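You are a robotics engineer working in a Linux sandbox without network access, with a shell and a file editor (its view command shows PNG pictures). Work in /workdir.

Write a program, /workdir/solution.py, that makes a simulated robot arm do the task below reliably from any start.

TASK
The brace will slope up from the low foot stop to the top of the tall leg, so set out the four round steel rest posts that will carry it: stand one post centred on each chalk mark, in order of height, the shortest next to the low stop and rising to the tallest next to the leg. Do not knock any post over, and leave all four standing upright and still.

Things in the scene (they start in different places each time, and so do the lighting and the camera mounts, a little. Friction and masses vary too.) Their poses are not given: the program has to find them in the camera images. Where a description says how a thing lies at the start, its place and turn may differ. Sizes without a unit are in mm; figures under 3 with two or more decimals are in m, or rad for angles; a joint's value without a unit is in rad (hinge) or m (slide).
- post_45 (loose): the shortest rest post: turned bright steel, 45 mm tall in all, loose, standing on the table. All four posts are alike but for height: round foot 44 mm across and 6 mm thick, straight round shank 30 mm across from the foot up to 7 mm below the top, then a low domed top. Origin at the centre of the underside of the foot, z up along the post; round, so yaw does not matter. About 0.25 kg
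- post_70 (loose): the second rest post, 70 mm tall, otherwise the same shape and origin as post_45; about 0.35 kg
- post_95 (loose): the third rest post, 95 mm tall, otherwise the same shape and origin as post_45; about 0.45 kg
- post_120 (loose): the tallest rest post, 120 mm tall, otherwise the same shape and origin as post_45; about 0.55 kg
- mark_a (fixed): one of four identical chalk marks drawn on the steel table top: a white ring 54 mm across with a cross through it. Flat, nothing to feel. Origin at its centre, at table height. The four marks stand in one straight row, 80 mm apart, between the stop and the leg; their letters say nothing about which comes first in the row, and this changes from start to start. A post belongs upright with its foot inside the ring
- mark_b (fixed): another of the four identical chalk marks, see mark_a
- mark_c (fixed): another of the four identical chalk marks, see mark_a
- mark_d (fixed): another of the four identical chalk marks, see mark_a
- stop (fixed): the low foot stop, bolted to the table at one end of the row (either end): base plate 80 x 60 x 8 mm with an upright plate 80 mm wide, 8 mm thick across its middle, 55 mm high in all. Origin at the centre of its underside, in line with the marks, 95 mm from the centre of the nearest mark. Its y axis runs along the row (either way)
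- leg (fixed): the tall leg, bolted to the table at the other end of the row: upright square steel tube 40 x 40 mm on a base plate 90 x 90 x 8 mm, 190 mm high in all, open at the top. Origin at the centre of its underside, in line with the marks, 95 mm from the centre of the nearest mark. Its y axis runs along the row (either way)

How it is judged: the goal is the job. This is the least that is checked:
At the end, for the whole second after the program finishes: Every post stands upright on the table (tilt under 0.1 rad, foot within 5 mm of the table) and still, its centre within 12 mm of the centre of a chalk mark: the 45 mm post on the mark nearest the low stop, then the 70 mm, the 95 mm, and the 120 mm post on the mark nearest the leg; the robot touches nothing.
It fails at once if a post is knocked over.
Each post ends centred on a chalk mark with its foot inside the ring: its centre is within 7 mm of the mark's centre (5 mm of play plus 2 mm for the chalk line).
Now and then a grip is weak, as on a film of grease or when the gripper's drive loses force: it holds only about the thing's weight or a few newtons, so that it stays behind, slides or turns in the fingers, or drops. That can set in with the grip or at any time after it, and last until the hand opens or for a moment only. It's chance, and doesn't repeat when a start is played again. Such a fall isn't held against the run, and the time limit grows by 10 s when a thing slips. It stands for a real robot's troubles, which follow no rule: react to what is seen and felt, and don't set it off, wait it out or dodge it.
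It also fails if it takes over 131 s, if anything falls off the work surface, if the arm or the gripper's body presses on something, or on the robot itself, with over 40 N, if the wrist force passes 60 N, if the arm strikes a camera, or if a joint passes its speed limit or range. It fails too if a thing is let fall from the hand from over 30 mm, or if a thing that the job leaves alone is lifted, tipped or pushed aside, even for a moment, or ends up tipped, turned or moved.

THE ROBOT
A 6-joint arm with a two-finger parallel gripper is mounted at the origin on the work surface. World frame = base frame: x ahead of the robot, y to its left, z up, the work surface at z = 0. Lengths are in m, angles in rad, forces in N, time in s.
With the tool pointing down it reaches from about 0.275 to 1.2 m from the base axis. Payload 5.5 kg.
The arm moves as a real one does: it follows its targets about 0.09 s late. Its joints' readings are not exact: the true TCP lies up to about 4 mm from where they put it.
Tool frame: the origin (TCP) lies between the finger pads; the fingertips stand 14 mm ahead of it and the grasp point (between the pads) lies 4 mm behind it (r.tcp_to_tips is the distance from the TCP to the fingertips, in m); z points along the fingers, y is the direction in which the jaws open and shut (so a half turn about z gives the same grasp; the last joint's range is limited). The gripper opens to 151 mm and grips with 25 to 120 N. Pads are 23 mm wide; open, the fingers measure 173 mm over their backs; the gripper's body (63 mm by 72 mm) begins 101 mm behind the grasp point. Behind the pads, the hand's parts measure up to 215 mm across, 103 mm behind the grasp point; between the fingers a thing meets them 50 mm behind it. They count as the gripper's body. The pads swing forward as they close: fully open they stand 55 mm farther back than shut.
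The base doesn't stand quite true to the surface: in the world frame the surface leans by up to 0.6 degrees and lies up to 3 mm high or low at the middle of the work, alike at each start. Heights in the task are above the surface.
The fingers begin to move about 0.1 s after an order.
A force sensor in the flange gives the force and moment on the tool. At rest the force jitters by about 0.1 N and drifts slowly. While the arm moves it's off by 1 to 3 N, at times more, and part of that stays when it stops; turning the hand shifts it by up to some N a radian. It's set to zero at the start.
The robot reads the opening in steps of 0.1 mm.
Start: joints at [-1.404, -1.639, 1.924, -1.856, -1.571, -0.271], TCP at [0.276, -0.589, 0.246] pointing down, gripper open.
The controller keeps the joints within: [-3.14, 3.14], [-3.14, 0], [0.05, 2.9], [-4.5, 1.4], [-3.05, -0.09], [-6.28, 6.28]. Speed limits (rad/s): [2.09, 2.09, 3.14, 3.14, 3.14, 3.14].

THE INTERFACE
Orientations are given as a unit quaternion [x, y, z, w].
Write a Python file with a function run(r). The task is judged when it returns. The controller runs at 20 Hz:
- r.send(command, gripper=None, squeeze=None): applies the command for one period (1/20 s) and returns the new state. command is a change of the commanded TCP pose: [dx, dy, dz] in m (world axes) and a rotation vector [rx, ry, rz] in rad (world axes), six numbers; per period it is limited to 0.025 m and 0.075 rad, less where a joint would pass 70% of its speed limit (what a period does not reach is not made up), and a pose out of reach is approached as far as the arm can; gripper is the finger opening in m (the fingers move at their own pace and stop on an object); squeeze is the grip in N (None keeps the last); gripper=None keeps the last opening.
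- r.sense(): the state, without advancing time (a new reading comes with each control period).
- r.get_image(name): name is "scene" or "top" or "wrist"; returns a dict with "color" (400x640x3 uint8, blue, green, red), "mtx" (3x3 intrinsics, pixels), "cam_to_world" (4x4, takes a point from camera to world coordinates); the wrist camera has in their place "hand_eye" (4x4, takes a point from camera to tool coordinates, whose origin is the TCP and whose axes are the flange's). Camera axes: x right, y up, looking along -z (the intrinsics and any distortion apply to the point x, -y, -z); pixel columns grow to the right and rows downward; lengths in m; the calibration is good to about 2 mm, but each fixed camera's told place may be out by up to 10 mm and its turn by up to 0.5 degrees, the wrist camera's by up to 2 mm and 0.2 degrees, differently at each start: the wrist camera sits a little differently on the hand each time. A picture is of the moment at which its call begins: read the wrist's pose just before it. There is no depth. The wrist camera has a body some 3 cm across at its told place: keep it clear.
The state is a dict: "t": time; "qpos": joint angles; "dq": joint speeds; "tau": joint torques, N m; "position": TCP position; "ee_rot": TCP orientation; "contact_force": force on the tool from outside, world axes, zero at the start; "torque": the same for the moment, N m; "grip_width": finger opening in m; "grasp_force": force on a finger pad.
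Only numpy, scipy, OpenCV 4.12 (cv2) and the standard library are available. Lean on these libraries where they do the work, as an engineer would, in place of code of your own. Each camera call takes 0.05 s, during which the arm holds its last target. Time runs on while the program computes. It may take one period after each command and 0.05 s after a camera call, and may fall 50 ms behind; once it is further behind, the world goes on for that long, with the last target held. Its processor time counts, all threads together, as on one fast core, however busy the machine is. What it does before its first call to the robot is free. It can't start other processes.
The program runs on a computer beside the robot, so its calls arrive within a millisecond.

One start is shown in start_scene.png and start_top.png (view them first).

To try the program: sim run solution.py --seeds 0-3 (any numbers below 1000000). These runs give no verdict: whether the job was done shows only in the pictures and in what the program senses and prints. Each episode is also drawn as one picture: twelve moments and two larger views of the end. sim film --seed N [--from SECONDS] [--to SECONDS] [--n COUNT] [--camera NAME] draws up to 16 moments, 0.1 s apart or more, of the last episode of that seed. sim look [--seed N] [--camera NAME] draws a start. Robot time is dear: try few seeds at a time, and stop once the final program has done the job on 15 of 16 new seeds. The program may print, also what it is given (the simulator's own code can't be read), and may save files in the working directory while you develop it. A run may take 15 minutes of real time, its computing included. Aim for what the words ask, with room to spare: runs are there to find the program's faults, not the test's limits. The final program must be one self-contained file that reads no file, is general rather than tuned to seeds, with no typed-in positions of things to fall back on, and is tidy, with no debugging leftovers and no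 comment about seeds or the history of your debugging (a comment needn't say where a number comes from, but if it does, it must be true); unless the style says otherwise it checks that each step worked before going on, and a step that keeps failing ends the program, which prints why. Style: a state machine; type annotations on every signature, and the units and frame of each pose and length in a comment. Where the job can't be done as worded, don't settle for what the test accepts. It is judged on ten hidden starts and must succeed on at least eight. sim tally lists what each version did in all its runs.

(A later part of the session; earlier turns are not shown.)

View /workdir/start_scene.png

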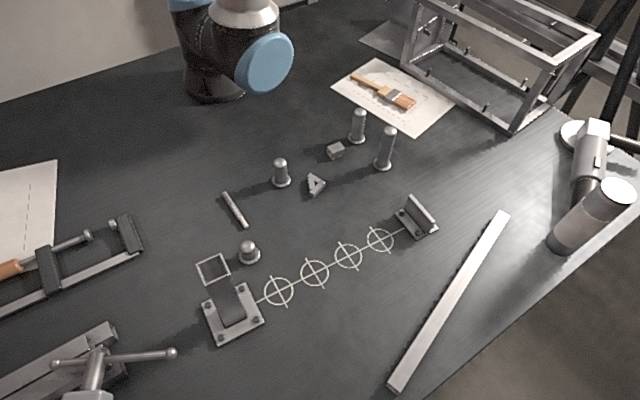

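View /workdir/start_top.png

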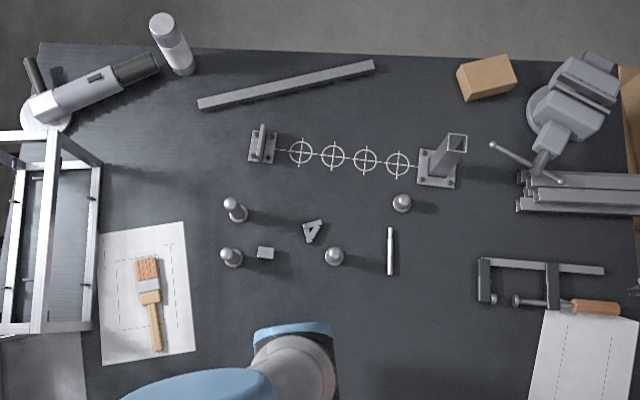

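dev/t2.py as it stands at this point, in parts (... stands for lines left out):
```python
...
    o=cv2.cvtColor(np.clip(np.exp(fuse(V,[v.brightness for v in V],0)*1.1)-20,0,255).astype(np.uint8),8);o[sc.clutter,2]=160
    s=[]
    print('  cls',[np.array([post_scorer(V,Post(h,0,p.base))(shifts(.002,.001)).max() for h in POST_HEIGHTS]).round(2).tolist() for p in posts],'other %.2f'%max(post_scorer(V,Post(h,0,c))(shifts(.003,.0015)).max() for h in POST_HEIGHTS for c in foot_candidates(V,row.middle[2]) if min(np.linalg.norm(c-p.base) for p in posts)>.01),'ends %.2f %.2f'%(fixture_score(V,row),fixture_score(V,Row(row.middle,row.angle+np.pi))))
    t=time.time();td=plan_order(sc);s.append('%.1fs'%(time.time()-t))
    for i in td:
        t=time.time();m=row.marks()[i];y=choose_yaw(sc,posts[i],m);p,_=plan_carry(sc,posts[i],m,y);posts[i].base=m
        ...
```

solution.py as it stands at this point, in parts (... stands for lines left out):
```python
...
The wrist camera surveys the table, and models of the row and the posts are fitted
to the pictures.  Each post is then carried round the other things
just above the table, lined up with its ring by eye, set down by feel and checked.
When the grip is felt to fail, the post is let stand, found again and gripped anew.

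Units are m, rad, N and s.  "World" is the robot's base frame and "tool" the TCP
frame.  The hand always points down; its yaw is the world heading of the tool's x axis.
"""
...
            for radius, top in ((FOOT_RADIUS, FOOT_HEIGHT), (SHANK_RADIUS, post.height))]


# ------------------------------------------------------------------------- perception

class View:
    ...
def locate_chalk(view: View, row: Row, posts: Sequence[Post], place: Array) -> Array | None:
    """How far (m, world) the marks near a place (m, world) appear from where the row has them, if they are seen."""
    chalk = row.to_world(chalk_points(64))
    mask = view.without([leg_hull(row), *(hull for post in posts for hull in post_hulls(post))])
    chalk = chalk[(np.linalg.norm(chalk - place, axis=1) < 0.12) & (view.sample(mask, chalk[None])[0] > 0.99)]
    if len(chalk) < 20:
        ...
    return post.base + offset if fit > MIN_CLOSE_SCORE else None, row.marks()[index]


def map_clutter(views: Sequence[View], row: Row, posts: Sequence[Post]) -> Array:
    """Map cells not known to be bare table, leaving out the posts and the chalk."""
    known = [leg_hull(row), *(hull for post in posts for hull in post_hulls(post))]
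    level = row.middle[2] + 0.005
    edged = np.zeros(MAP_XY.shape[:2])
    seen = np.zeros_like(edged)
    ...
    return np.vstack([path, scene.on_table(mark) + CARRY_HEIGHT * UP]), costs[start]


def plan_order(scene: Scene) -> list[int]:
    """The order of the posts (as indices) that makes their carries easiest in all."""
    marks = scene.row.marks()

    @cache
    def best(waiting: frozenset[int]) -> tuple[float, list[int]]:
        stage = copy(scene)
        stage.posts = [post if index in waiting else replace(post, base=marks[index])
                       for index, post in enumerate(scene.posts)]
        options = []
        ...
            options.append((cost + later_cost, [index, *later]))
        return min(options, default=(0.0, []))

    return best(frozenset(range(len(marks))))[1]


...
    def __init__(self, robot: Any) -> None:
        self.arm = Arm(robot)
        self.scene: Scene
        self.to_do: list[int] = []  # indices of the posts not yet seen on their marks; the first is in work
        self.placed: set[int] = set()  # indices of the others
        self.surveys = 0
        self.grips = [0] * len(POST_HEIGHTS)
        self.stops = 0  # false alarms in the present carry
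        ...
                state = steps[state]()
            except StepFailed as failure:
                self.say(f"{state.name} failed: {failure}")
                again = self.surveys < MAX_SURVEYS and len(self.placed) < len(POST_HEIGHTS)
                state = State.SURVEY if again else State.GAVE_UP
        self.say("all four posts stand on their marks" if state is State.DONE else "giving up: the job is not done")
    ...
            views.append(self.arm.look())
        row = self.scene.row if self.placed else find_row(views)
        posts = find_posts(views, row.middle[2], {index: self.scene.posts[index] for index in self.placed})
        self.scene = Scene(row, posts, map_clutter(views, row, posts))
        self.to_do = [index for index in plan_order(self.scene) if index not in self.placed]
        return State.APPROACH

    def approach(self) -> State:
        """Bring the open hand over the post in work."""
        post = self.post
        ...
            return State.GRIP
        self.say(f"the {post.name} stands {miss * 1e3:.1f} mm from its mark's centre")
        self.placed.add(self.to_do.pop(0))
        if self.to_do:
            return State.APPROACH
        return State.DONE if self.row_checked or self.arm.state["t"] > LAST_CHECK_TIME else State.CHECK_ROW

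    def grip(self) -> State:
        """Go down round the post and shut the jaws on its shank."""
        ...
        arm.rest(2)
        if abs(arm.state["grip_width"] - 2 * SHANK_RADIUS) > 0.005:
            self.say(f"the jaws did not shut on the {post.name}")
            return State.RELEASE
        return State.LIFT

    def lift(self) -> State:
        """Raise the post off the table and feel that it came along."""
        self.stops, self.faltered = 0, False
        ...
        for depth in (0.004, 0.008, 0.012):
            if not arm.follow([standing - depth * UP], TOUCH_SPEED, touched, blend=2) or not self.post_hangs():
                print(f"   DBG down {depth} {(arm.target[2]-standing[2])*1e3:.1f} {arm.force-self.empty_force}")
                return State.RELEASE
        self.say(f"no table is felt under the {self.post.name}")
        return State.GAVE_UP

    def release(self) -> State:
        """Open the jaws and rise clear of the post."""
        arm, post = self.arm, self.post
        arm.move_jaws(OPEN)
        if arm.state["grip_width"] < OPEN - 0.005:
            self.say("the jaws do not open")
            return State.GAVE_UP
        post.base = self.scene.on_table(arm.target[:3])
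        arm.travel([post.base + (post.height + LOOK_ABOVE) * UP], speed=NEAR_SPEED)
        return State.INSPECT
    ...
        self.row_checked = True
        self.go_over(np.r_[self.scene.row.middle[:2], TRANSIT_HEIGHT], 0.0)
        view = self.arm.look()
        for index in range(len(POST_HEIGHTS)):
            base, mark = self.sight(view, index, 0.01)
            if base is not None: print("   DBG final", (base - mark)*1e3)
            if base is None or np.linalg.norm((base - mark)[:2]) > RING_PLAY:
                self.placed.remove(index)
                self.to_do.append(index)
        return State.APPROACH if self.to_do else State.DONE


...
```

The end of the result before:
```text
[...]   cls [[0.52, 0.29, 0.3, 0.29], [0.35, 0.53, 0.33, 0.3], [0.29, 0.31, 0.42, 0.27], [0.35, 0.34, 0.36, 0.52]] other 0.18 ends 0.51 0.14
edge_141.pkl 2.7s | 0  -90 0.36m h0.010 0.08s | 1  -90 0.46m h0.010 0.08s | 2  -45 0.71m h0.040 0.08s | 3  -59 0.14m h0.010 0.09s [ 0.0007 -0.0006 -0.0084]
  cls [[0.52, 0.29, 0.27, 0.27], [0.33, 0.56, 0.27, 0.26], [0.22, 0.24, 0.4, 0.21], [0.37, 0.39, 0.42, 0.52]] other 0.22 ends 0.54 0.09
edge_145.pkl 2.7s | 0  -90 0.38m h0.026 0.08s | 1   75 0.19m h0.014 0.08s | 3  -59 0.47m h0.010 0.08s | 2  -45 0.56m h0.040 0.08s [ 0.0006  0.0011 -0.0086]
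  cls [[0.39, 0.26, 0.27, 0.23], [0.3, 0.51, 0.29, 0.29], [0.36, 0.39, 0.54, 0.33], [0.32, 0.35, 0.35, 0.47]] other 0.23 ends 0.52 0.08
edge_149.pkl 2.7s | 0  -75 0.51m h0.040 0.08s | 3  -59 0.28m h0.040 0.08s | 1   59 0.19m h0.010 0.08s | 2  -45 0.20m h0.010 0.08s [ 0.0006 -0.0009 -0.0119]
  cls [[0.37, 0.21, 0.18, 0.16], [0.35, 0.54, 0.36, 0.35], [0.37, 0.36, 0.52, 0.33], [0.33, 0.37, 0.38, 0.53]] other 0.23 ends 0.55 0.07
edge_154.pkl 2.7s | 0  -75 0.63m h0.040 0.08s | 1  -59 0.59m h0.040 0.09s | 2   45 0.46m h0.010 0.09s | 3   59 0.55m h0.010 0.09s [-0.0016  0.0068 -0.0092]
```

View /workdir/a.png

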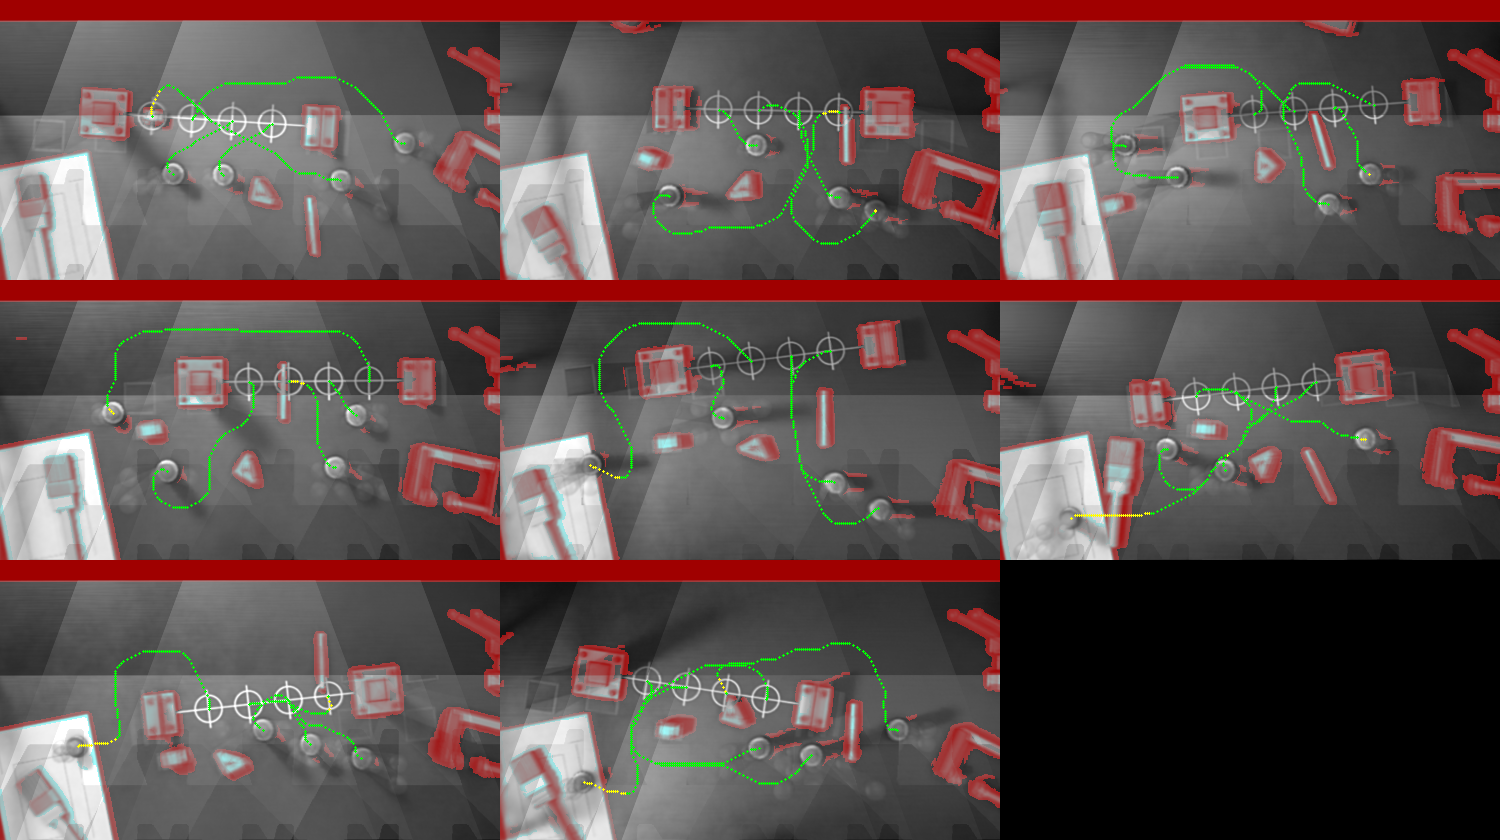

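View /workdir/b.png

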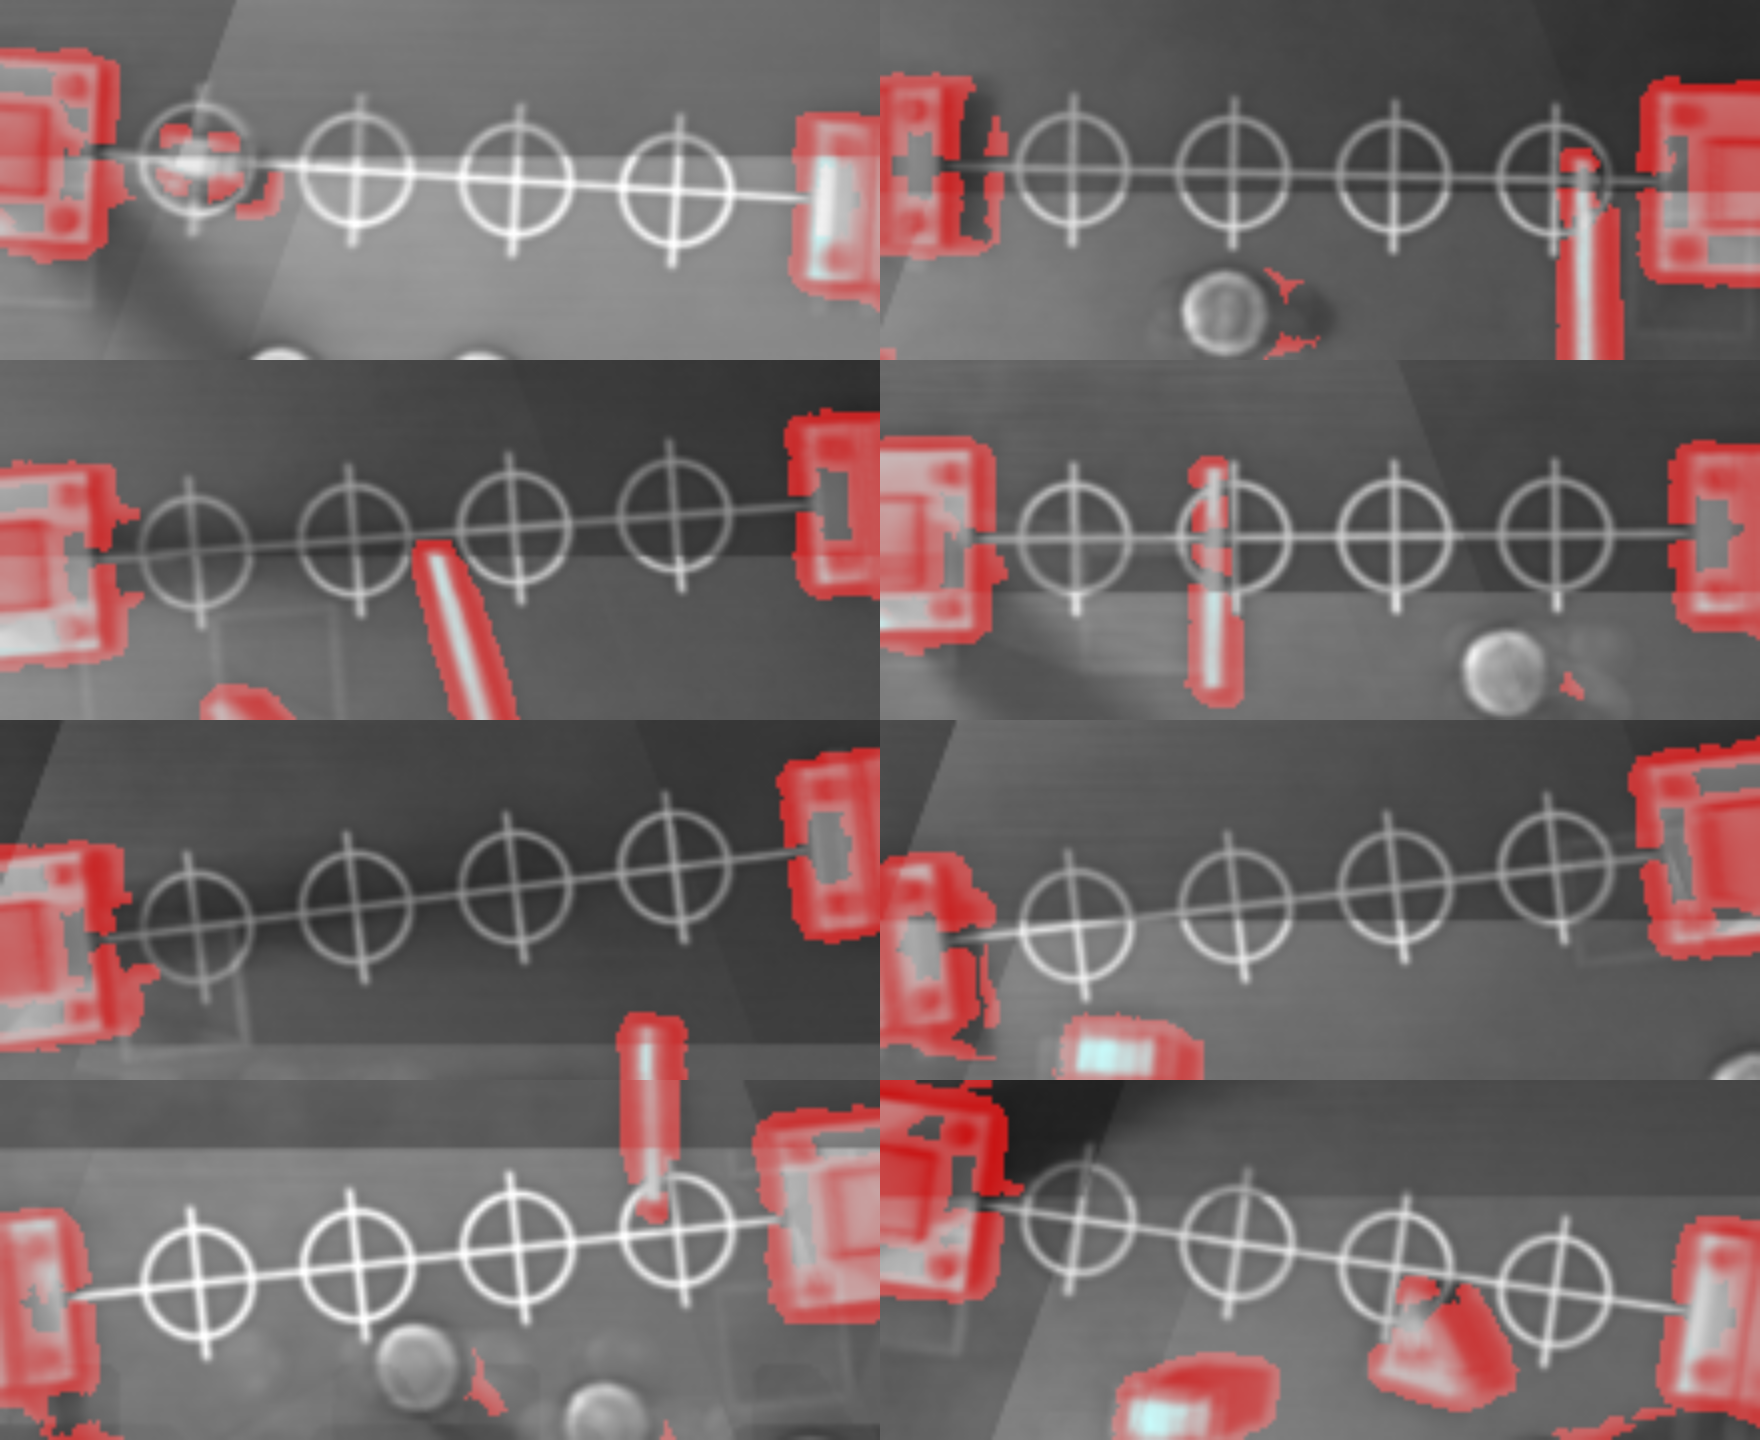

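```bash
cd /workdir; python3 - <<'E'
import re
s=open('dev/part1.py').read()+open('dev/part2.py').read()
def rep(a,b):
    global s
    assert a in s,a
    s=s.replace(a,b)
s=''.join(l for l in s.splitlines(True) if 'DBG' not in l)
rep('''def map_clutter(''','''def known_hulls(row: Row, posts: Sequence[Post]) -> list[Array]:
    """Hulls (m, world) of the tall things that hide parts of the table."""
    return [leg_hull(row), *(hull for post in posts for hull in post_hulls(post))]


def hidden_chalk(views: Sequence[View], row: Row, posts: Sequence[Post]) -> Array:
    """Points of the marks (m, world) at which the views show no chalk, as where something lies on it."""
    chalk = row.to_world(chalk_points(64))[None]
    seen = np.array([view.sample(view.without(known_hulls(row, posts)), chalk)[0] > 0.99 for view in views])
    lines = np.array([view.sample(view.ridge, chalk)[0] for view in views])
    return chalk[0][(seen * lines).sum(axis=0) < MIN_ROW_SCORE * seen.sum(axis=0)]


def distance_to(points: Array, place: Array) -> float:
    """Horizontal distance (m) from a place to the nearest of some points (all m, world)."""
    return float(np.linalg.norm(points[:, :2] - place[:2], axis=1).min(initial=np.inf))


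def map_clutter(''')
rep("    known = [leg_hull(row), *(hull for post in posts for hull in post_hulls(post))]\n","    known = known_hulls(row, posts)\n")
rep("view.without([leg_hull(row), *(hull for post in posts for hull in post_hulls(post))])","view.without(known_hulls(row, posts))")
# move known_hulls next to the other hulls
a=s.index("def known_hulls");b=s.index("def hidden_chalk");blk=s[a:b];s=s[:a]+s[b:]
a=s.index("def distance_to");b=s.index("def map_clutter");blk+=s[a:b];s=s[:a]+s[b:]
rep("# ------------------------------------------------------------------------- perception",blk+"# ------------------------------------------------------------------------- perception")
rep('''def plan_order(scene: Scene) -> list[int]:
    """The order of the posts (as indices) that makes their carries easiest in all."""''','''def plan_order(scene: Scene, indices: set[int]) -> list[int]:
    """The order of the given posts that makes their carries easiest in all."""''')
rep("post if index in waiting else replace(post, base=marks[index])","replace(post, base=marks[index]) if index in indices - waiting else post")
rep("frozenset(range(len(marks)))","frozenset(indices)")
a=s.index("        self.scene = Scene(row");b=s.index("    def approach")
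s=s[:a]+'''        clutter, hidden = map_clutter(views, row, posts), hidden_chalk(views, row, posts)

        # A shadow has edges but leaves the chalk in sight; a thing lying on a mark also hides it.
        self.blocked = {index for index, mark in enumerate(row.marks()) if index not in self.placed
                        and distance_to(MAP_XY[clutter], mark) < FOOT_RADIUS - MAP_CELL
                        and distance_to(hidden, mark) < RING_RADIUS + MAP_CELL}
        for point in hidden:
            clutter |= np.linalg.norm(MAP_XY - point[:2], axis=2) < 2 * MAP_CELL
        self.scene = Scene(row, posts, clutter)
        self.to_do = plan_order(self.scene, set(range(len(posts))) - self.placed - self.blocked)
        return self.next_post()

    def next_post(self) -> State:
        """The state that follows when no post is in work."""
        if self.to_do:
            return State.APPROACH
        if not self.row_checked and self.arm.state["t"] < LAST_CHECK_TIME:
            return State.CHECK_ROW
        for index in sorted(self.blocked):
            self.say(f"the {self.scene.posts[index].name} was not set out: "
                     "a loose thing, which is to be left alone, lies on its mark")
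        return State.GAVE_UP if self.blocked else State.DONE

'''+s[b:]
rep('''        if self.to_do:
            return State.APPROACH
        return State.DONE if self.row_checked or self.arm.state["t"] > LAST_CHECK_TIME else State.CHECK_ROW
''',"        return self.next_post()\n")
rep("        for index in range(len(POST_HEIGHTS)):\n            base","        for index in sorted(self.placed):\n            base")
rep("        return State.APPROACH if self.to_do else State.DONE","        return self.next_post()")
rep("# indices of the others\n","# indices of the posts seen on their marks\n        self.blocked: set[int] = set()  # indices of the marks that something else lies on\n")
rep("# indices of the posts not yet seen on their marks; the first is in work","# indices of the posts still to be set out; the first is in work")
rep("len(self.placed) < len(POST_HEIGHTS)","len(self.placed | self.blocked) < len(POST_HEIGHTS)")
rep('''                return State.RELEASE
        self.say(f"no table is felt under the {self.post.name}")
        return State.GAVE_UP
''','''                break
        else:
            self.say(f"no table is felt under the {self.post.name}")
            return State.GAVE_UP
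        near_clutter = distance_to(MAP_XY[self.scene.clutter], standing) < FOOT_RADIUS + 0.01
        if near_clutter and arm.target[2] - standing[2] > 0.007 and touched() and not self.grip_falters():
            arm.follow([arm.target[:3] + CARRY_HEIGHT * UP], TOUCH_SPEED, lambda: False)
            self.say(f"the {self.post.name} meets a loose thing above the table and cannot be stood here")
            return State.GAVE_UP
        return State.RELEASE
''')
rep("is let stand, found again and gripped anew.\n","is let stand, found again and gripped anew.\nOther things are left alone, even one that lies on a mark: that is reported instead.\n")
open('solution.py','w').write(s)
E
sed -i 's/plan_order(sc)/plan_order(sc,{0,1,2,3})/' dev/t2.py; awk 'length>120' solution.py; cat solution.py
```

```text
        self.seam = self.clear * np.tanh((cv2.GaussianBlur(self.brightness, (0, 0), 1.5) - self.brightness) / SEAM_SCALE)
"""Stand four rest posts on their chalk marks, rising from the foot stop to the leg.

The wrist camera surveys the table, and models of the row and the posts are fitted
to the pictures.  Each post is then carried round the other things
just above the table, lined up with its ring by eye, set down by feel and checked.
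When the grip is felt to fail, the post is let stand, found again and gripped anew.
Other things are left alone, even one that lies on a mark: that is reported instead.

Units are m, rad, N and s.  "World" is the robot's base frame and "tool" the TCP
frame.  The hand always points down; its yaw is the world heading of the tool's x axis.
"""
from __future__ import annotations

from collections import deque
from copy import copy
from dataclasses import dataclass, field, replace
from enum import Enum, auto
from functools import cache
from itertools import product
from typing import Any, Callable, Iterable, Sequence

import cv2
import numpy as np
from scipy import ndimage, optimize, sparse
from scipy.sparse import csgraph
from scipy.spatial.transform import Rotation

Array = np.ndarray

# The things of the job (m; heights above the table).
POST_HEIGHTS = (0.045, 0.070, 0.095, 0.120)
POST_WEIGHTS = (2.5, 3.4, 4.4, 5.4)  # N
FOOT_RADIUS, FOOT_HEIGHT = 0.022, 0.006
SHANK_RADIUS, DOME_HEIGHT = 0.015, 0.007
RING_RADIUS = 0.026  # to the middle of the chalk line
RING_PLAY = 0.005  # of a foot inside its ring
CROSS_REACH = 0.038  # from a mark's centre to the ends of its cross
MARK_OFFSETS = 0.080 * np.array([-1.5, -0.5, 0.5, 1.5])  # along the row from its middle
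FIXTURE_OFFSET = 0.215  # from the row's middle to the stop and to the leg
LEG_HALF, LEG_HEIGHT, LEG_PLATE_HALF = 0.020, 0.190, 0.045
STOP_HALF_LENGTH, STOP_HALF_WIDTH, STOP_HALF_THICKNESS, STOP_HEIGHT = 0.030, 0.040, 0.004, 0.055
PLATE_HEIGHT = 0.008

# The part of the table that is searched and mapped (m, world x and y).
MAP_CELL = 0.002
MAP_X = np.arange(0.24, 0.80, MAP_CELL)
MAP_Y = np.arange(-0.50, 0.50, MAP_CELL)
MAP_XY = np.stack(np.meshgrid(MAP_X, MAP_Y, indexing="ij"), axis=-1)

# Image evidence, in log brightness (per pixel for edges).
EDGE_SCALE = 0.06
RIDGE_SCALE = 0.10
SEAM_SCALE = 0.04
SEAM_WEIGHT = 0.5  # against an edge, in pictures close enough to show the seams
CLUTTER_EDGE = 0.065
MIN_ROW_SCORE = 0.3
MIN_POST_SCORE = 0.27  # in the survey
MIN_CLOSE_SCORE = 0.18  # in one picture, where the chalk may hide part of the outline
MIN_END_CONTRAST = 0.1

# How the hand works (m; heights above the table unless said otherwise).
SURVEY_YS = (-0.33, -0.12, 0.09, 0.30)  # world y of the TCP for the pictures of each of two lanes
SURVEY_POINTS = np.array([(0.36, y, 0.29) for y in SURVEY_YS] + [(0.55, y, 0.29) for y in SURVEY_YS[::-1]])  # world
TRANSIT_HEIGHT = 0.24  # of the TCP, which puts the empty fingers over the leg
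LOOK_ABOVE = 0.045  # of the TCP over a post's top
GRIP_BELOW_TOP, LOWEST_GRIP = 0.030, 0.028  # of the TCP on a post
CARRY_HEIGHT = 0.010  # of the foot: a post that slips from here stays standing
CLUTTER_HEIGHT = 0.030  # allowed for the odd things lying about
SIDE_MARGIN, WANTED_GAP = 0.005, 0.025
INNER_REACH = 0.33  # no post is carried nearer to the base axis
SIDE_REACH = 0.31  # beyond this world |y| things are seen too slantwise to map their raised parts
CAMERA_REACH = 0.12  # from the TCP along tool x
CAMERA_SIDE_REACH = 0.42  # world |y| within which the camera is kept, for the same reason
OPEN, SHUT = 0.048, 0.020
SQUEEZE, SQUEEZE_PLAY = 50.0, 4.0  # N: the pad force, and how far it strays in a sound grip
PLACE_TOLERANCE = 0.0035  # between a post's centre and its mark's

PERIOD = 0.05  # s
FREE_SPEED, NEAR_SPEED, CARRY_SPEED, TOUCH_SPEED = 0.33, 0.10, 0.07, 0.008  # m/s
SINK_SPEED = 0.02  # m/s: the fastest a carried post comes down, in case it has slid in the fingers
YAW_LENGTH = 0.33  # m of travel that take as long as one rad of yaw
BUMP_FORCE, SNAG_FORCE, TOUCH_FORCE = 12.0, 5.0, 2.0  # N: on the empty hand, on a carried post, on setting down
LAST_CHECK_TIME = 112.0  # s: later than this there is no time for a second look at the whole row
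MAX_GRIPS = 8  # for one post
MAX_STOPS = 3  # on false alarms in one carry
MAX_SURVEYS = 3

UP = np.array([0.0, 0.0, 1.0])


class StepFailed(Exception):
    """A step of the job did not work; the message says why."""


# --------------------------------------------------------------------------- geometry

def heading(angle: float | Array) -> Array:
    """Horizontal unit vector(s) at the given angle(s) (rad) from world x."""
    return np.stack([np.cos(angle), np.sin(angle), np.zeros_like(angle)], axis=-1)


def circle(radius: float, height: float, count: int = 32) -> Array:
    """Points (m) of a horizontal circle about the z axis."""
    return radius * heading(np.linspace(0, 2 * np.pi, count, endpoint=False)) + height * UP


def corners(xs: Iterable[float], ys: Iterable[float], zs: Iterable[float]) -> Array:
    """Every combination of the given coordinates (m), as points."""
    return np.array(list(product(xs, ys, zs)), dtype=float)


def shifts(reach: float, step: float) -> Array:
    """A square grid of horizontal offsets (m) about zero."""
    count = round(reach / step)
    line = step * np.arange(-count, count + 1)
    return corners(line, line, [0.0])


@dataclass
class Post:
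    height: float  # m
    weight: float  # N
    base: Array  # centre of the foot's underside (m, world)

    @property
    def name(self) -> str:
        return f"{self.height * 1e3:.0f} mm post"


@dataclass
class Row:
    middle: Array  # on the table, between the two inner marks (m, world)
    angle: float  # world heading from the stop to the leg (rad)
    slope: float = 0.0  # rise of the table per m along the row

    def to_world(self, points: Array) -> Array:
        """From the row's frame (m; x toward the leg, z up) to the world frame (m)."""
        axes = np.array([heading(self.angle) + self.slope * UP, heading(self.angle + np.pi / 2), UP])
        return self.middle + points @ axes

    def marks(self) -> Array:
        """The marks' centres (m, world), starting at the stop."""
        return self.to_world(corners(MARK_OFFSETS, [0.0], [0.0]))


def chalk_points(count: int = 32) -> Array:
    """Points on the four rings and crosses (m, row frame)."""
    arm = np.linspace(-CROSS_REACH, CROSS_REACH, count // 2)
    mark = np.vstack([circle(RING_RADIUS, 0.0, count), corners(arm, [0], [0]), corners([0], arm, [0])])
    return (corners(MARK_OFFSETS, [0], [0])[:, None] + mark).reshape(-1, 3)


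def leg_hull(row: Row) -> Array:
    """Corners of the leg's tube (m, world)."""
    sides = np.array([-LEG_HALF, LEG_HALF])
    return row.to_world(corners(FIXTURE_OFFSET + sides, sides, [0.0, LEG_HEIGHT]))


def post_hulls(post: Post) -> list[Array]:
    """Points (m, world) whose convex hulls cover the post's foot and its shank."""
    return [post.base + np.vstack([circle(radius, 0.0), circle(radius, top)])
            for radius, top in ((FOOT_RADIUS, FOOT_HEIGHT), (SHANK_RADIUS, post.height))]


def known_hulls(row: Row, posts: Sequence[Post]) -> list[Array]:
    """Hulls (m, world) of the tall things that hide parts of the table."""
    return [leg_hull(row), *(hull for post in posts for hull in post_hulls(post))]


def distance_to(points: Array, place: Array) -> float:
    """Horizontal distance (m) from a place to the nearest of some points (all m, world)."""
    return float(np.linalg.norm(points[:, :2] - place[:2], axis=1).min(initial=np.inf))


# ------------------------------------------------------------------------- perception

class View:
    """One wrist picture, its camera's pose, and the edges, bright lines (ridge) and dark lines (seam) in it."""

    def __init__(self, picture: dict[str, Array], tool_to_world: Array, opening: float) -> None:
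        """tool_to_world is the TCP's pose (4x4, m) and opening the jaws' (m) at the picture."""
        camera_to_world = tool_to_world @ picture["hand_eye"]
        self.eye = camera_to_world[:3, 3]  # m, world
        self.projection = picture["mtx"] @ np.diag([1.0, -1.0, -1.0]) @ np.linalg.inv(camera_to_world)[:3]
        grey = cv2.cvtColor(picture["color"], cv2.COLOR_BGR2GRAY).astype(np.float32)
        self.brightness = np.log(cv2.GaussianBlur(grey, (0, 0), 0.8) + 20)
        self.gradient = cv2.merge([cv2.Sobel(self.brightness, cv2.CV_32F, dx, 1 - dx, scale=1 / 8)
                                   for dx in (1, 0)])
        self.ridge = np.tanh((self.brightness - cv2.GaussianBlur(self.brightness, (0, 0), 2.5)) / RIDGE_SCALE)

        hand = [corners((-0.03, 0.037), (-0.04, 0.04), (-0.11, -0.16))]  # m, tool: the body, then each finger
        for side in (-1, 1):
            hand.append(corners((-0.012, 0.012), side * (opening / 2 + np.array([0.002, 0.013])), (0.014, -0.04)))
            hand.append(corners((-0.02, 0.02), side * (opening / 2 + np.array([0.006, 0.036])), (-0.035, -0.16)))
        self.clear = np.ones_like(grey)
        self.clear = self.without(part @ tool_to_world[:3, :3].T + tool_to_world[:3, 3] for part in hand)
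        self.seam = self.clear * np.tanh((cv2.GaussianBlur(self.brightness, (0, 0), 1.5) - self.brightness) / SEAM_SCALE)

    def project(self, points: Array) -> Array:
        """Pixels of points given in m, world."""
        scaled = points @ self.projection[:, :3].T + self.projection[:, 3]
        return scaled[..., :2] / np.maximum(scaled[..., 2:], 1e-3)

    def without(self, hulls: Iterable[Array]) -> Array:
        """Mask of the pixels that neither the hand nor the given hulls (m, world) cover."""
        mask = self.clear.copy()
        for hull in hulls:
            outline = cv2.convexHull(np.round(self.project(hull)).astype(np.int32))
            cv2.fillConvexPoly(mask, outline, 0.0)
            cv2.polylines(mask, [outline], True, 0.0, thickness=4)
        return mask

    def ignore_chalk(self, row: Row) -> None:
        """Wipe out the edges of the chalk lines, which would pass for those of a thing."""
        lines = np.zeros(self.ridge.shape, np.uint8)
        spine = corners(np.linspace(-FIXTURE_OFFSET, FIXTURE_OFFSET, 200), [0], [0])  # joins the crosses
        for pixel in np.round(self.project(row.to_world(np.vstack([chalk_points(96), spine])))).astype(int):
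            cv2.circle(lines, pixel.tolist(), 2, 1, -1)
        chalk = cv2.dilate(lines & (self.ridge > 0.7), np.ones((5, 5)))
        self.gradient[chalk > 0] = 0
        self.seam[chalk > 0] = 0

    def sample(self, image: Array, points: Array) -> Array:
        """Image values at a 2-D array of points (m, world); zero outside the picture."""
        return cv2.remap(image, self.project(points).astype(np.float32), None, cv2.INTER_LINEAR)

    def rectify(self, image: Array, level: float) -> Array:
        """The image laid on the map's grid at the given height (m, world z)."""
        cell_to_world = np.array([[0, MAP_CELL, MAP_X[0]], [MAP_CELL, 0, MAP_Y[0]], [0, 0, level], [0, 0, 1]])
        return cv2.warpPerspective(image, self.projection @ cell_to_world, (len(MAP_Y), len(MAP_X)),
                                   flags=cv2.INTER_LINEAR | cv2.WARP_INVERSE_MAP)

    def edge_support(self, points: Array, tangents: Array, offsets: Array) -> tuple[Array, Array]:
        """For each offset (m) and outline point (m, world): its edge's support (-1..1), and if it is seen."""
        along = self.project(points + 1e-3 * tangents) - self.project(points)
        along /= np.linalg.norm(along, axis=1, keepdims=True) + 1e-9
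        moved = offsets[:, None] + points
        gx, gy = np.moveaxis(self.sample(self.gradient, moved), -1, 0)
        excess = np.abs(gx * along[:, 1] - gy * along[:, 0]) - np.abs(gx * along[:, 0] + gy * along[:, 1])
        seen = self.sample(self.clear, moved)
        return seen * excess / (np.hypot(gx, gy) + EDGE_SCALE), seen


def maximise(score: Callable[[Array], float], start: Array, steps: Sequence[float]) -> tuple[Array, float]:
    """Climb to the nearest maximum of score, from first moves of the given sizes."""
    simplex = np.vstack([np.zeros(len(start)), np.eye(len(start))])
    result = optimize.minimize(lambda unit: -score(start + unit * steps), simplex[0], method="Nelder-Mead",
                               options={"initial_simplex": simplex, "xatol": 0.05, "fatol": 1e-3})
    return start + result.x * steps, -result.fun


def best_shift(score: Callable[[Array], Array], reach: float) -> tuple[Array, float]:
    """The horizontal offset (m, world) within reach (m) that scores best, and its score."""
    coarse = shifts(reach, 0.001)
    fine = coarse[np.argmax(score(coarse))] + shifts(0.001, 0.0002)
    scores = score(fine)
    return fine[np.argmax(scores)], float(scores.max())


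def kernel_grid(reach: float) -> Array:
    """Offsets (m) of the map cells about a centre, as complex numbers x + iy."""
    line = MAP_CELL * np.arange(-round(reach / MAP_CELL), round(reach / MAP_CELL) + 1)
    return line[:, None] + 1j * line


def ring_kernel(radius: float, cells: Array) -> Array:
    """Weights on the given cells that average over a circle of the given radius (m)."""
    weights = np.exp(-0.5 * ((np.abs(cells) - radius) / (0.6 * MAP_CELL)) ** 2)
    return weights / weights.sum()


def fuse(views: Sequence[View], images: Sequence[Array], level: float) -> Array:
    """Mean of the views' images on the map's grid at the given height (m, world z)."""
    total = sum(view.rectify(image * view.clear, level) for view, image in zip(views, images))
    return total / (sum(view.rectify(view.clear, level) for view in views) + 0.5)


def find_row(views: Sequence[View]) -> Row:
    """Find the four chalk marks, and which way the row runs from the stop to the leg."""
    rings = cv2.filter2D(fuse(views, [view.ridge for view in views], 0.0), -1,
                         ring_kernel(RING_RADIUS, kernel_grid(0.03)))
    rings = np.sqrt(np.maximum(rings, 0))
    guesses = []
    for angle in np.radians(np.arange(0, 180, 1.0)):
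        steps = MARK_OFFSETS[:, None] * heading(angle)[:2] / MAP_CELL
        total = sum(np.roll(rings, -np.round(step).astype(int), axis=(0, 1)) for step in steps)
        guesses.append((total.max(), *MAP_XY.reshape(-1, 2)[total.argmax()], angle))
    _, x, y, angle = max(guesses)

    chalk = chalk_points()

    def score(pose: Array) -> float:
        points = Row(pose[:3], pose[3], pose[4]).to_world(chalk)[None]
        seen = [view.sample(view.clear, points) for view in views]
        return np.sum([view.sample(view.ridge, points) * s for view, s in zip(views, seen)]) / (np.sum(seen) + 1)

    pose, fit = maximise(score, np.array([x, y, 0.0, angle, 0.0]), (0.001, 0.001, 0.003, 0.01, 0.01))
    if fit < MIN_ROW_SCORE:
        raise StepFailed(f"no row of chalk marks seen (best match {fit:.2f})")
    ways = [Row(pose[:3], pose[3], pose[4]), Row(pose[:3], pose[3] + np.pi, -pose[4])]
< truncated lines 302-647 >
...the yaws (rad) on the way and comes down no faster than sink (m/s).
        Returns False, with the hand held where it then is, if alarm() came true on the way.
        """
        yaws = np.full(len(points), self.target[3]) if yaws is None else yaws
        poses = np.vstack([self.target, np.column_stack([points, yaws])])
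        legs = np.diff(poses, axis=0)
        lengths = [np.linalg.norm(legs[:, :3], axis=1), YAW_LENGTH * np.abs(legs[:, 3]), -legs[:, 2] * speed / sink]
        along = np.r_[0, np.cumsum(np.max(lengths, axis=0))]
        stations = np.linspace(0, along[-1], int(along[-1] / (speed * PERIOD)) + 2)
        window = np.hanning(blend + 2)[1:-1]
        stations = np.pad(stations, blend - 1, mode="edge")
        samples = [np.convolve(np.interp(stations, along, values), window / window.sum(), "valid")
                   for values in poses.T]
        for pose in np.column_stack(samples)[1:]:
            self.step(pose)
            if alarm():
                self.step(np.r_[self.state["position"], self.target[3]])
                return False
        return True

    def bump_alarm(self) -> Callable[[], bool]:
        """An alarm for the hand meeting something from now on."""
        before = self.force
        return lambda: np.linalg.norm(self.force - before) > BUMP_FORCE

    def travel(self, points: Sequence[Array], yaws: Sequence[float] | None = None, speed: float = FREE_SPEED) -> None:
        """Move the empty hand through points (m, world) and check that it arrived."""
        if not self.follow(points, speed, self.bump_alarm(), yaws):
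            self.follow([self.target[:3] + 0.02 * UP], NEAR_SPEED, lambda: False)
            raise StepFailed("the hand met something on its way")
        self.rest(3)
        if np.linalg.norm(self.state["position"] - self.target[:3]) > 0.002:
            self.target = self.measured()
            raise StepFailed("the arm did not reach its target")

    def move_jaws(self, opening: float) -> None:
        """Ease the jaws toward an opening (m) and wait until they stop."""
        start = self.state["grip_width"]
        for width in np.linspace(start, opening, 9)[1:]:
            self.step(self.target, width)
        for _ in range(30):
            before = self.state["grip_width"]
            self.rest(2)
            if abs(self.state["grip_width"] - before) < 0.0003:
                return

    def look(self) -> View:
        """Take a wrist picture."""
        self.state = self.robot.sense()
        picture = self.robot.get_image("wrist")
        tool_to_world = np.eye(4)
        tool_to_world[:3, :3] = Rotation.from_quat(self.state["ee_rot"]).as_matrix()
        tool_to_world[:3, 3] = self.state["position"]
        return View(picture, tool_to_world, self.state["grip_width"])


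# ------------------------------------------------------------------ the state machine

class State(Enum):
    SURVEY = auto()
    APPROACH = auto()
    INSPECT = auto()
    GRIP = auto()
    LIFT = auto()
    CARRY = auto()
    CLEAR = auto()
    ALIGN = auto()
    SET_DOWN = auto()
    RELEASE = auto()
    CHECK_ROW = auto()
    DONE = auto()
    GAVE_UP = auto()


class Job:
    """The states of the job: each method does one step, checks it and names the next."""

    def __init__(self, robot: Any) -> None:
        self.arm = Arm(robot)
        self.scene: Scene
        self.to_do: list[int] = []  # indices of the posts still to be set out; the first is in work
        self.placed: set[int] = set()  # indices of the posts seen on their marks
        self.blocked: set[int] = set()  # indices of the marks that something else lies on
        self.surveys = 0
        self.grips = [0] * len(POST_HEIGHTS)
        self.stops = 0  # false alarms in the present carry
        self.faltered = False
        self.row_checked = False
        self.empty_force = np.zeros(3)  # N, world axes: felt just before the jaws shut

    @property
    def post(self) -> Post:
        return self.scene.posts[self.to_do[0]]

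    @property
    def mark(self) -> Array:
        """Where the post in work belongs (m, world)."""
        return self.scene.on_table(self.scene.row.marks()[self.to_do[0]])

    def say(self, message: str) -> None:
        print(f"{self.arm.state['t']:6.1f} s  {message}")

    def run(self) -> None:
        steps = {State.SURVEY: self.survey, State.APPROACH: self.approach, State.INSPECT: self.inspect,
                 State.GRIP: self.grip, State.LIFT: self.lift, State.CARRY: self.carry, State.CLEAR: self.clear,
                 State.ALIGN: self.align, State.SET_DOWN: self.set_down, State.RELEASE: self.release,
                 State.CHECK_ROW: self.check_row}
        state = State.SURVEY
        while state in steps:
            try:
                state = steps[state]()
            except StepFailed as failure:
                self.say(f"{state.name} failed: {failure}")
                again = self.surveys < MAX_SURVEYS and len(self.placed | self.blocked) < len(POST_HEIGHTS)
                state = State.SURVEY if again else State.GAVE_UP
        self.say("all four posts stand on their marks" if state is State.DONE else "giving up: the job is not done")

    def go_over(self, point: Array, yaw: float) -> None:
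        """Take the empty hand to a point (m, world) and yaw (rad) by way of a safe height."""
        here = self.arm.target
        top = max(TRANSIT_HEIGHT, here[2], point[2])
        self.arm.travel([np.r_[here[:2], top], np.r_[point[:2], top], point], [here[3], yaw, yaw])

    def sight(self, view: View, index: int, reach: float) -> tuple[Array | None, Array]:
        """A post's base, if seen within reach (m) of where it should be, and its mark (both m, world)."""
        return sight(view, self.scene.row, self.scene.posts, index, reach)

    def grip_falters(self) -> bool:
        """Whether the pad force has left its set value at any time since the jaws shut."""
        self.faltered |= abs(self.arm.state["grasp_force"] - SQUEEZE) > SQUEEZE_PLAY
        return self.faltered

    def post_hangs(self) -> bool:
        """Stand still and feel whether the post's weight, and nothing else, is on the hand."""
        load = self.arm.rest(6) - self.empty_force
        return -load[2] > 0.55 * self.post.weight and np.linalg.norm(load[:2]) < SNAG_FORCE

    def survey(self) -> State:
        """Photograph the table from above and find everything on it."""
        self.surveys += 1
        self.arm.step(self.arm.target, OPEN)
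        views = []
        for point in SURVEY_POINTS:
            self.go_over(point, 0.0)
            views.append(self.arm.look())
        row = self.scene.row if self.placed else find_row(views)
        posts = find_posts(views, row.middle[2], {index: self.scene.posts[index] for index in self.placed})
        clutter, hidden = map_clutter(views, row, posts), hidden_chalk(views, row, posts)

        # A shadow has edges but leaves the chalk in sight; a thing lying on a mark also hides it.
        self.blocked = {index for index, mark in enumerate(row.marks()) if index not in self.placed
                        and distance_to(MAP_XY[clutter], mark) < FOOT_RADIUS - MAP_CELL
                        and distance_to(hidden, mark) < RING_RADIUS + MAP_CELL}
        for point in hidden:
            clutter |= np.linalg.norm(MAP_XY - point[:2], axis=2) < 2 * MAP_CELL
        self.scene = Scene(row, posts, clutter)
        self.to_do = plan_order(self.scene, set(range(len(posts))) - self.placed - self.blocked)
        return self.next_post()

    def next_post(self) -> State:
        """The state that follows when no post is in work."""
        if self.to_do:
            return State.APPROACH
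        if not self.row_checked and self.arm.state["t"] < LAST_CHECK_TIME:
            return State.CHECK_ROW
        for index in sorted(self.blocked):
            self.say(f"the {self.scene.posts[index].name} was not set out: "
                     "a loose thing, which is to be left alone, lies on its mark")
        return State.GAVE_UP if self.blocked else State.DONE

    def approach(self) -> State:
        """Bring the open hand over the post in work."""
        post = self.post
        self.go_over(post.base + (post.height + LOOK_ABOVE) * UP, choose_yaw(self.scene, post, self.mark))
        return State.INSPECT

    def inspect(self) -> State:
        """Find the post under the hand, and see whether it stands on its mark."""
        post, view = self.post, self.arm.look()
        base, mark = self.sight(view, self.to_do[0], 0.04)
        if base is None:
            raise StepFailed(f"the {post.name} is not seen standing under the hand")
        post.base = self.scene.on_table(base)
        miss = np.linalg.norm((base - mark)[:2])
        if miss > PLACE_TOLERANCE:
            return State.GRIP
        self.say(f"the {post.name} stands {miss * 1e3:.1f} mm from its mark's centre")
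        self.placed.add(self.to_do.pop(0))
        return self.next_post()

    def grip(self) -> State:
        """Go down round the post and shut the jaws on its shank."""
        arm, post = self.arm, self.post
        self.grips[self.to_do[0]] += 1
        if self.grips[self.to_do[0]] > MAX_GRIPS:
            self.say(f"the {post.name} is still not on its mark after {MAX_GRIPS} grips")
            return State.GAVE_UP
        if np.linalg.norm(post.base[:2] - arm.target[:2]) > 0.005:
            arm.travel([np.r_[post.base[:2], arm.target[2]]], speed=NEAR_SPEED)
        arm.travel([np.r_[post.base[:2], arm.target[2]], post.base + grip_height(post) * UP], speed=NEAR_SPEED)
        self.empty_force = arm.rest(2)
        arm.move_jaws(SHUT)
        arm.rest(2)
        if abs(arm.state["grip_width"] - 2 * SHANK_RADIUS) > 0.005:
            self.say(f"the jaws did not shut on the {post.name}")
            return State.RELEASE
        return State.LIFT

    def lift(self) -> State:
        """Raise the post off the table and feel that it came along."""
        self.stops, self.faltered = 0, False
        self.arm.follow([self.arm.target[:3] + CARRY_HEIGHT * UP], CARRY_SPEED, self.grip_falters)
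        if not self.post_hangs() or self.grip_falters():
            self.say(f"the grip does not hold the {self.post.name}")
            return State.SET_DOWN
        return State.CARRY

    def route(self) -> Array:
        """The TCP's path (m, world) that takes the held post from here to its mark."""
        self.post.base = self.scene.on_table(self.arm.target[:3])
        path, _ = plan_carry(self.scene, self.post, self.mark, self.arm.target[3])
        return path + grip_height(self.post) * UP

    def load_alarm(self) -> Callable[[], bool]:
        """An alarm for the held post's weight leaving the hand, or the post catching on something."""
        forces = deque([self.arm.force] * 20, maxlen=20)

        def alarm() -> bool:
            forces.append(self.arm.force)
            usual = np.median(forces, axis=0)
            eased = (forces[-1][2] + forces[-2][2]) / 2 - usual[2] > 0.7 * self.post.weight
            return eased or np.linalg.norm(forces[-1] - usual) > SNAG_FORCE

        return alarm

    def carry(self) -> State:
        """Take the post to its mark, stopping at once if it is felt to slip or snag."""
        load_changed = self.load_alarm()
        arrived = self.arm.follow(self.route(), CARRY_SPEED, lambda: load_changed() or self.grip_falters(),
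                                  sink=SINK_SPEED)
        self.stops += not arrived
        hangs = self.post_hangs()
        if hangs and not self.grip_falters() and self.stops <= MAX_STOPS:
            return State.ALIGN if arrived else State.CARRY
        self.say(f"the {self.post.name} slipped or snagged on the way")
        return State.CLEAR if hangs else State.SET_DOWN

    def clear(self) -> State:
        """If a badly held post hangs over something, take it on to bare table without coming down."""
        path = self.route()
        low = path[:, 2] - self.scene.on_table(path)[:, 2] < grip_height(self.post) + CARRY_HEIGHT + 0.001
        if not low[0]:
            path = path[:np.argmax(low) + 1]
            path[:, 2] = np.maximum.accumulate(np.maximum(path[:, 2], self.arm.target[2]))
            self.arm.follow(path, CARRY_SPEED, self.load_alarm())
        return State.SET_DOWN

    def align(self) -> State:
        """Centre the hanging post over its ring, both seen in one picture."""
        arm, post = self.arm, self.post
        post.base = arm.target[:3] - grip_height(post) * UP
        base, mark = self.sight(arm.look(), self.to_do[0], 0.006)
        if base is not None:
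            arm.follow([arm.target[:3] + np.r_[(mark - base)[:2], 0.0]], CARRY_SPEED, self.grip_falters, blend=5)
        return State.SET_DOWN

    def set_down(self) -> State:
        """Lower the post until the table is felt, or has taken the weight of a post that slides in the fingers."""
        arm = self.arm
        standing = self.scene.on_table(arm.target[:3]) + grip_height(self.post) * UP

        def touched() -> bool:
            return arm.force[2] - self.empty_force[2] > TOUCH_FORCE

        for depth in (0.004, 0.008, 0.012):
            if not arm.follow([standing - depth * UP], TOUCH_SPEED, touched, blend=2) or not self.post_hangs():
                break
        else:
            self.say(f"no table is felt under the {self.post.name}")
            return State.GAVE_UP
        near_clutter = distance_to(MAP_XY[self.scene.clutter], standing) < FOOT_RADIUS + 0.01
        if near_clutter and arm.target[2] - standing[2] > 0.007 and touched() and not self.grip_falters():
            arm.follow([arm.target[:3] + CARRY_HEIGHT * UP], TOUCH_SPEED, lambda: False)
            self.say(f"the {self.post.name} meets a loose thing above the table and cannot be stood here")
            return State.GAVE_UP
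        return State.RELEASE

    def release(self) -> State:
        """Open the jaws and rise clear of the post."""
        arm, post = self.arm, self.post
        arm.move_jaws(OPEN)
        if arm.state["grip_width"] < OPEN - 0.005:
            self.say("the jaws do not open")
            return State.GAVE_UP
        post.base = self.scene.on_table(arm.target[:3])
        arm.travel([post.base + (post.height + LOOK_ABOVE) * UP], speed=NEAR_SPEED)
        return State.INSPECT

    def check_row(self) -> State:
        """Look at the whole row, and go back for a close look at any post in doubt."""
        self.row_checked = True
        self.go_over(np.r_[self.scene.row.middle[:2], TRANSIT_HEIGHT], 0.0)
        view = self.arm.look()
        for index in sorted(self.placed):
            base, mark = self.sight(view, index, 0.01)
            if base is None or np.linalg.norm((base - mark)[:2]) > RING_PLAY:
                self.placed.remove(index)
                self.to_do.append(index)
        return self.next_post()


def run(r: Any) -> None:
    """Do the job on the robot r."""
    cv2.setNumThreads(1)
    Job(r).run()
```

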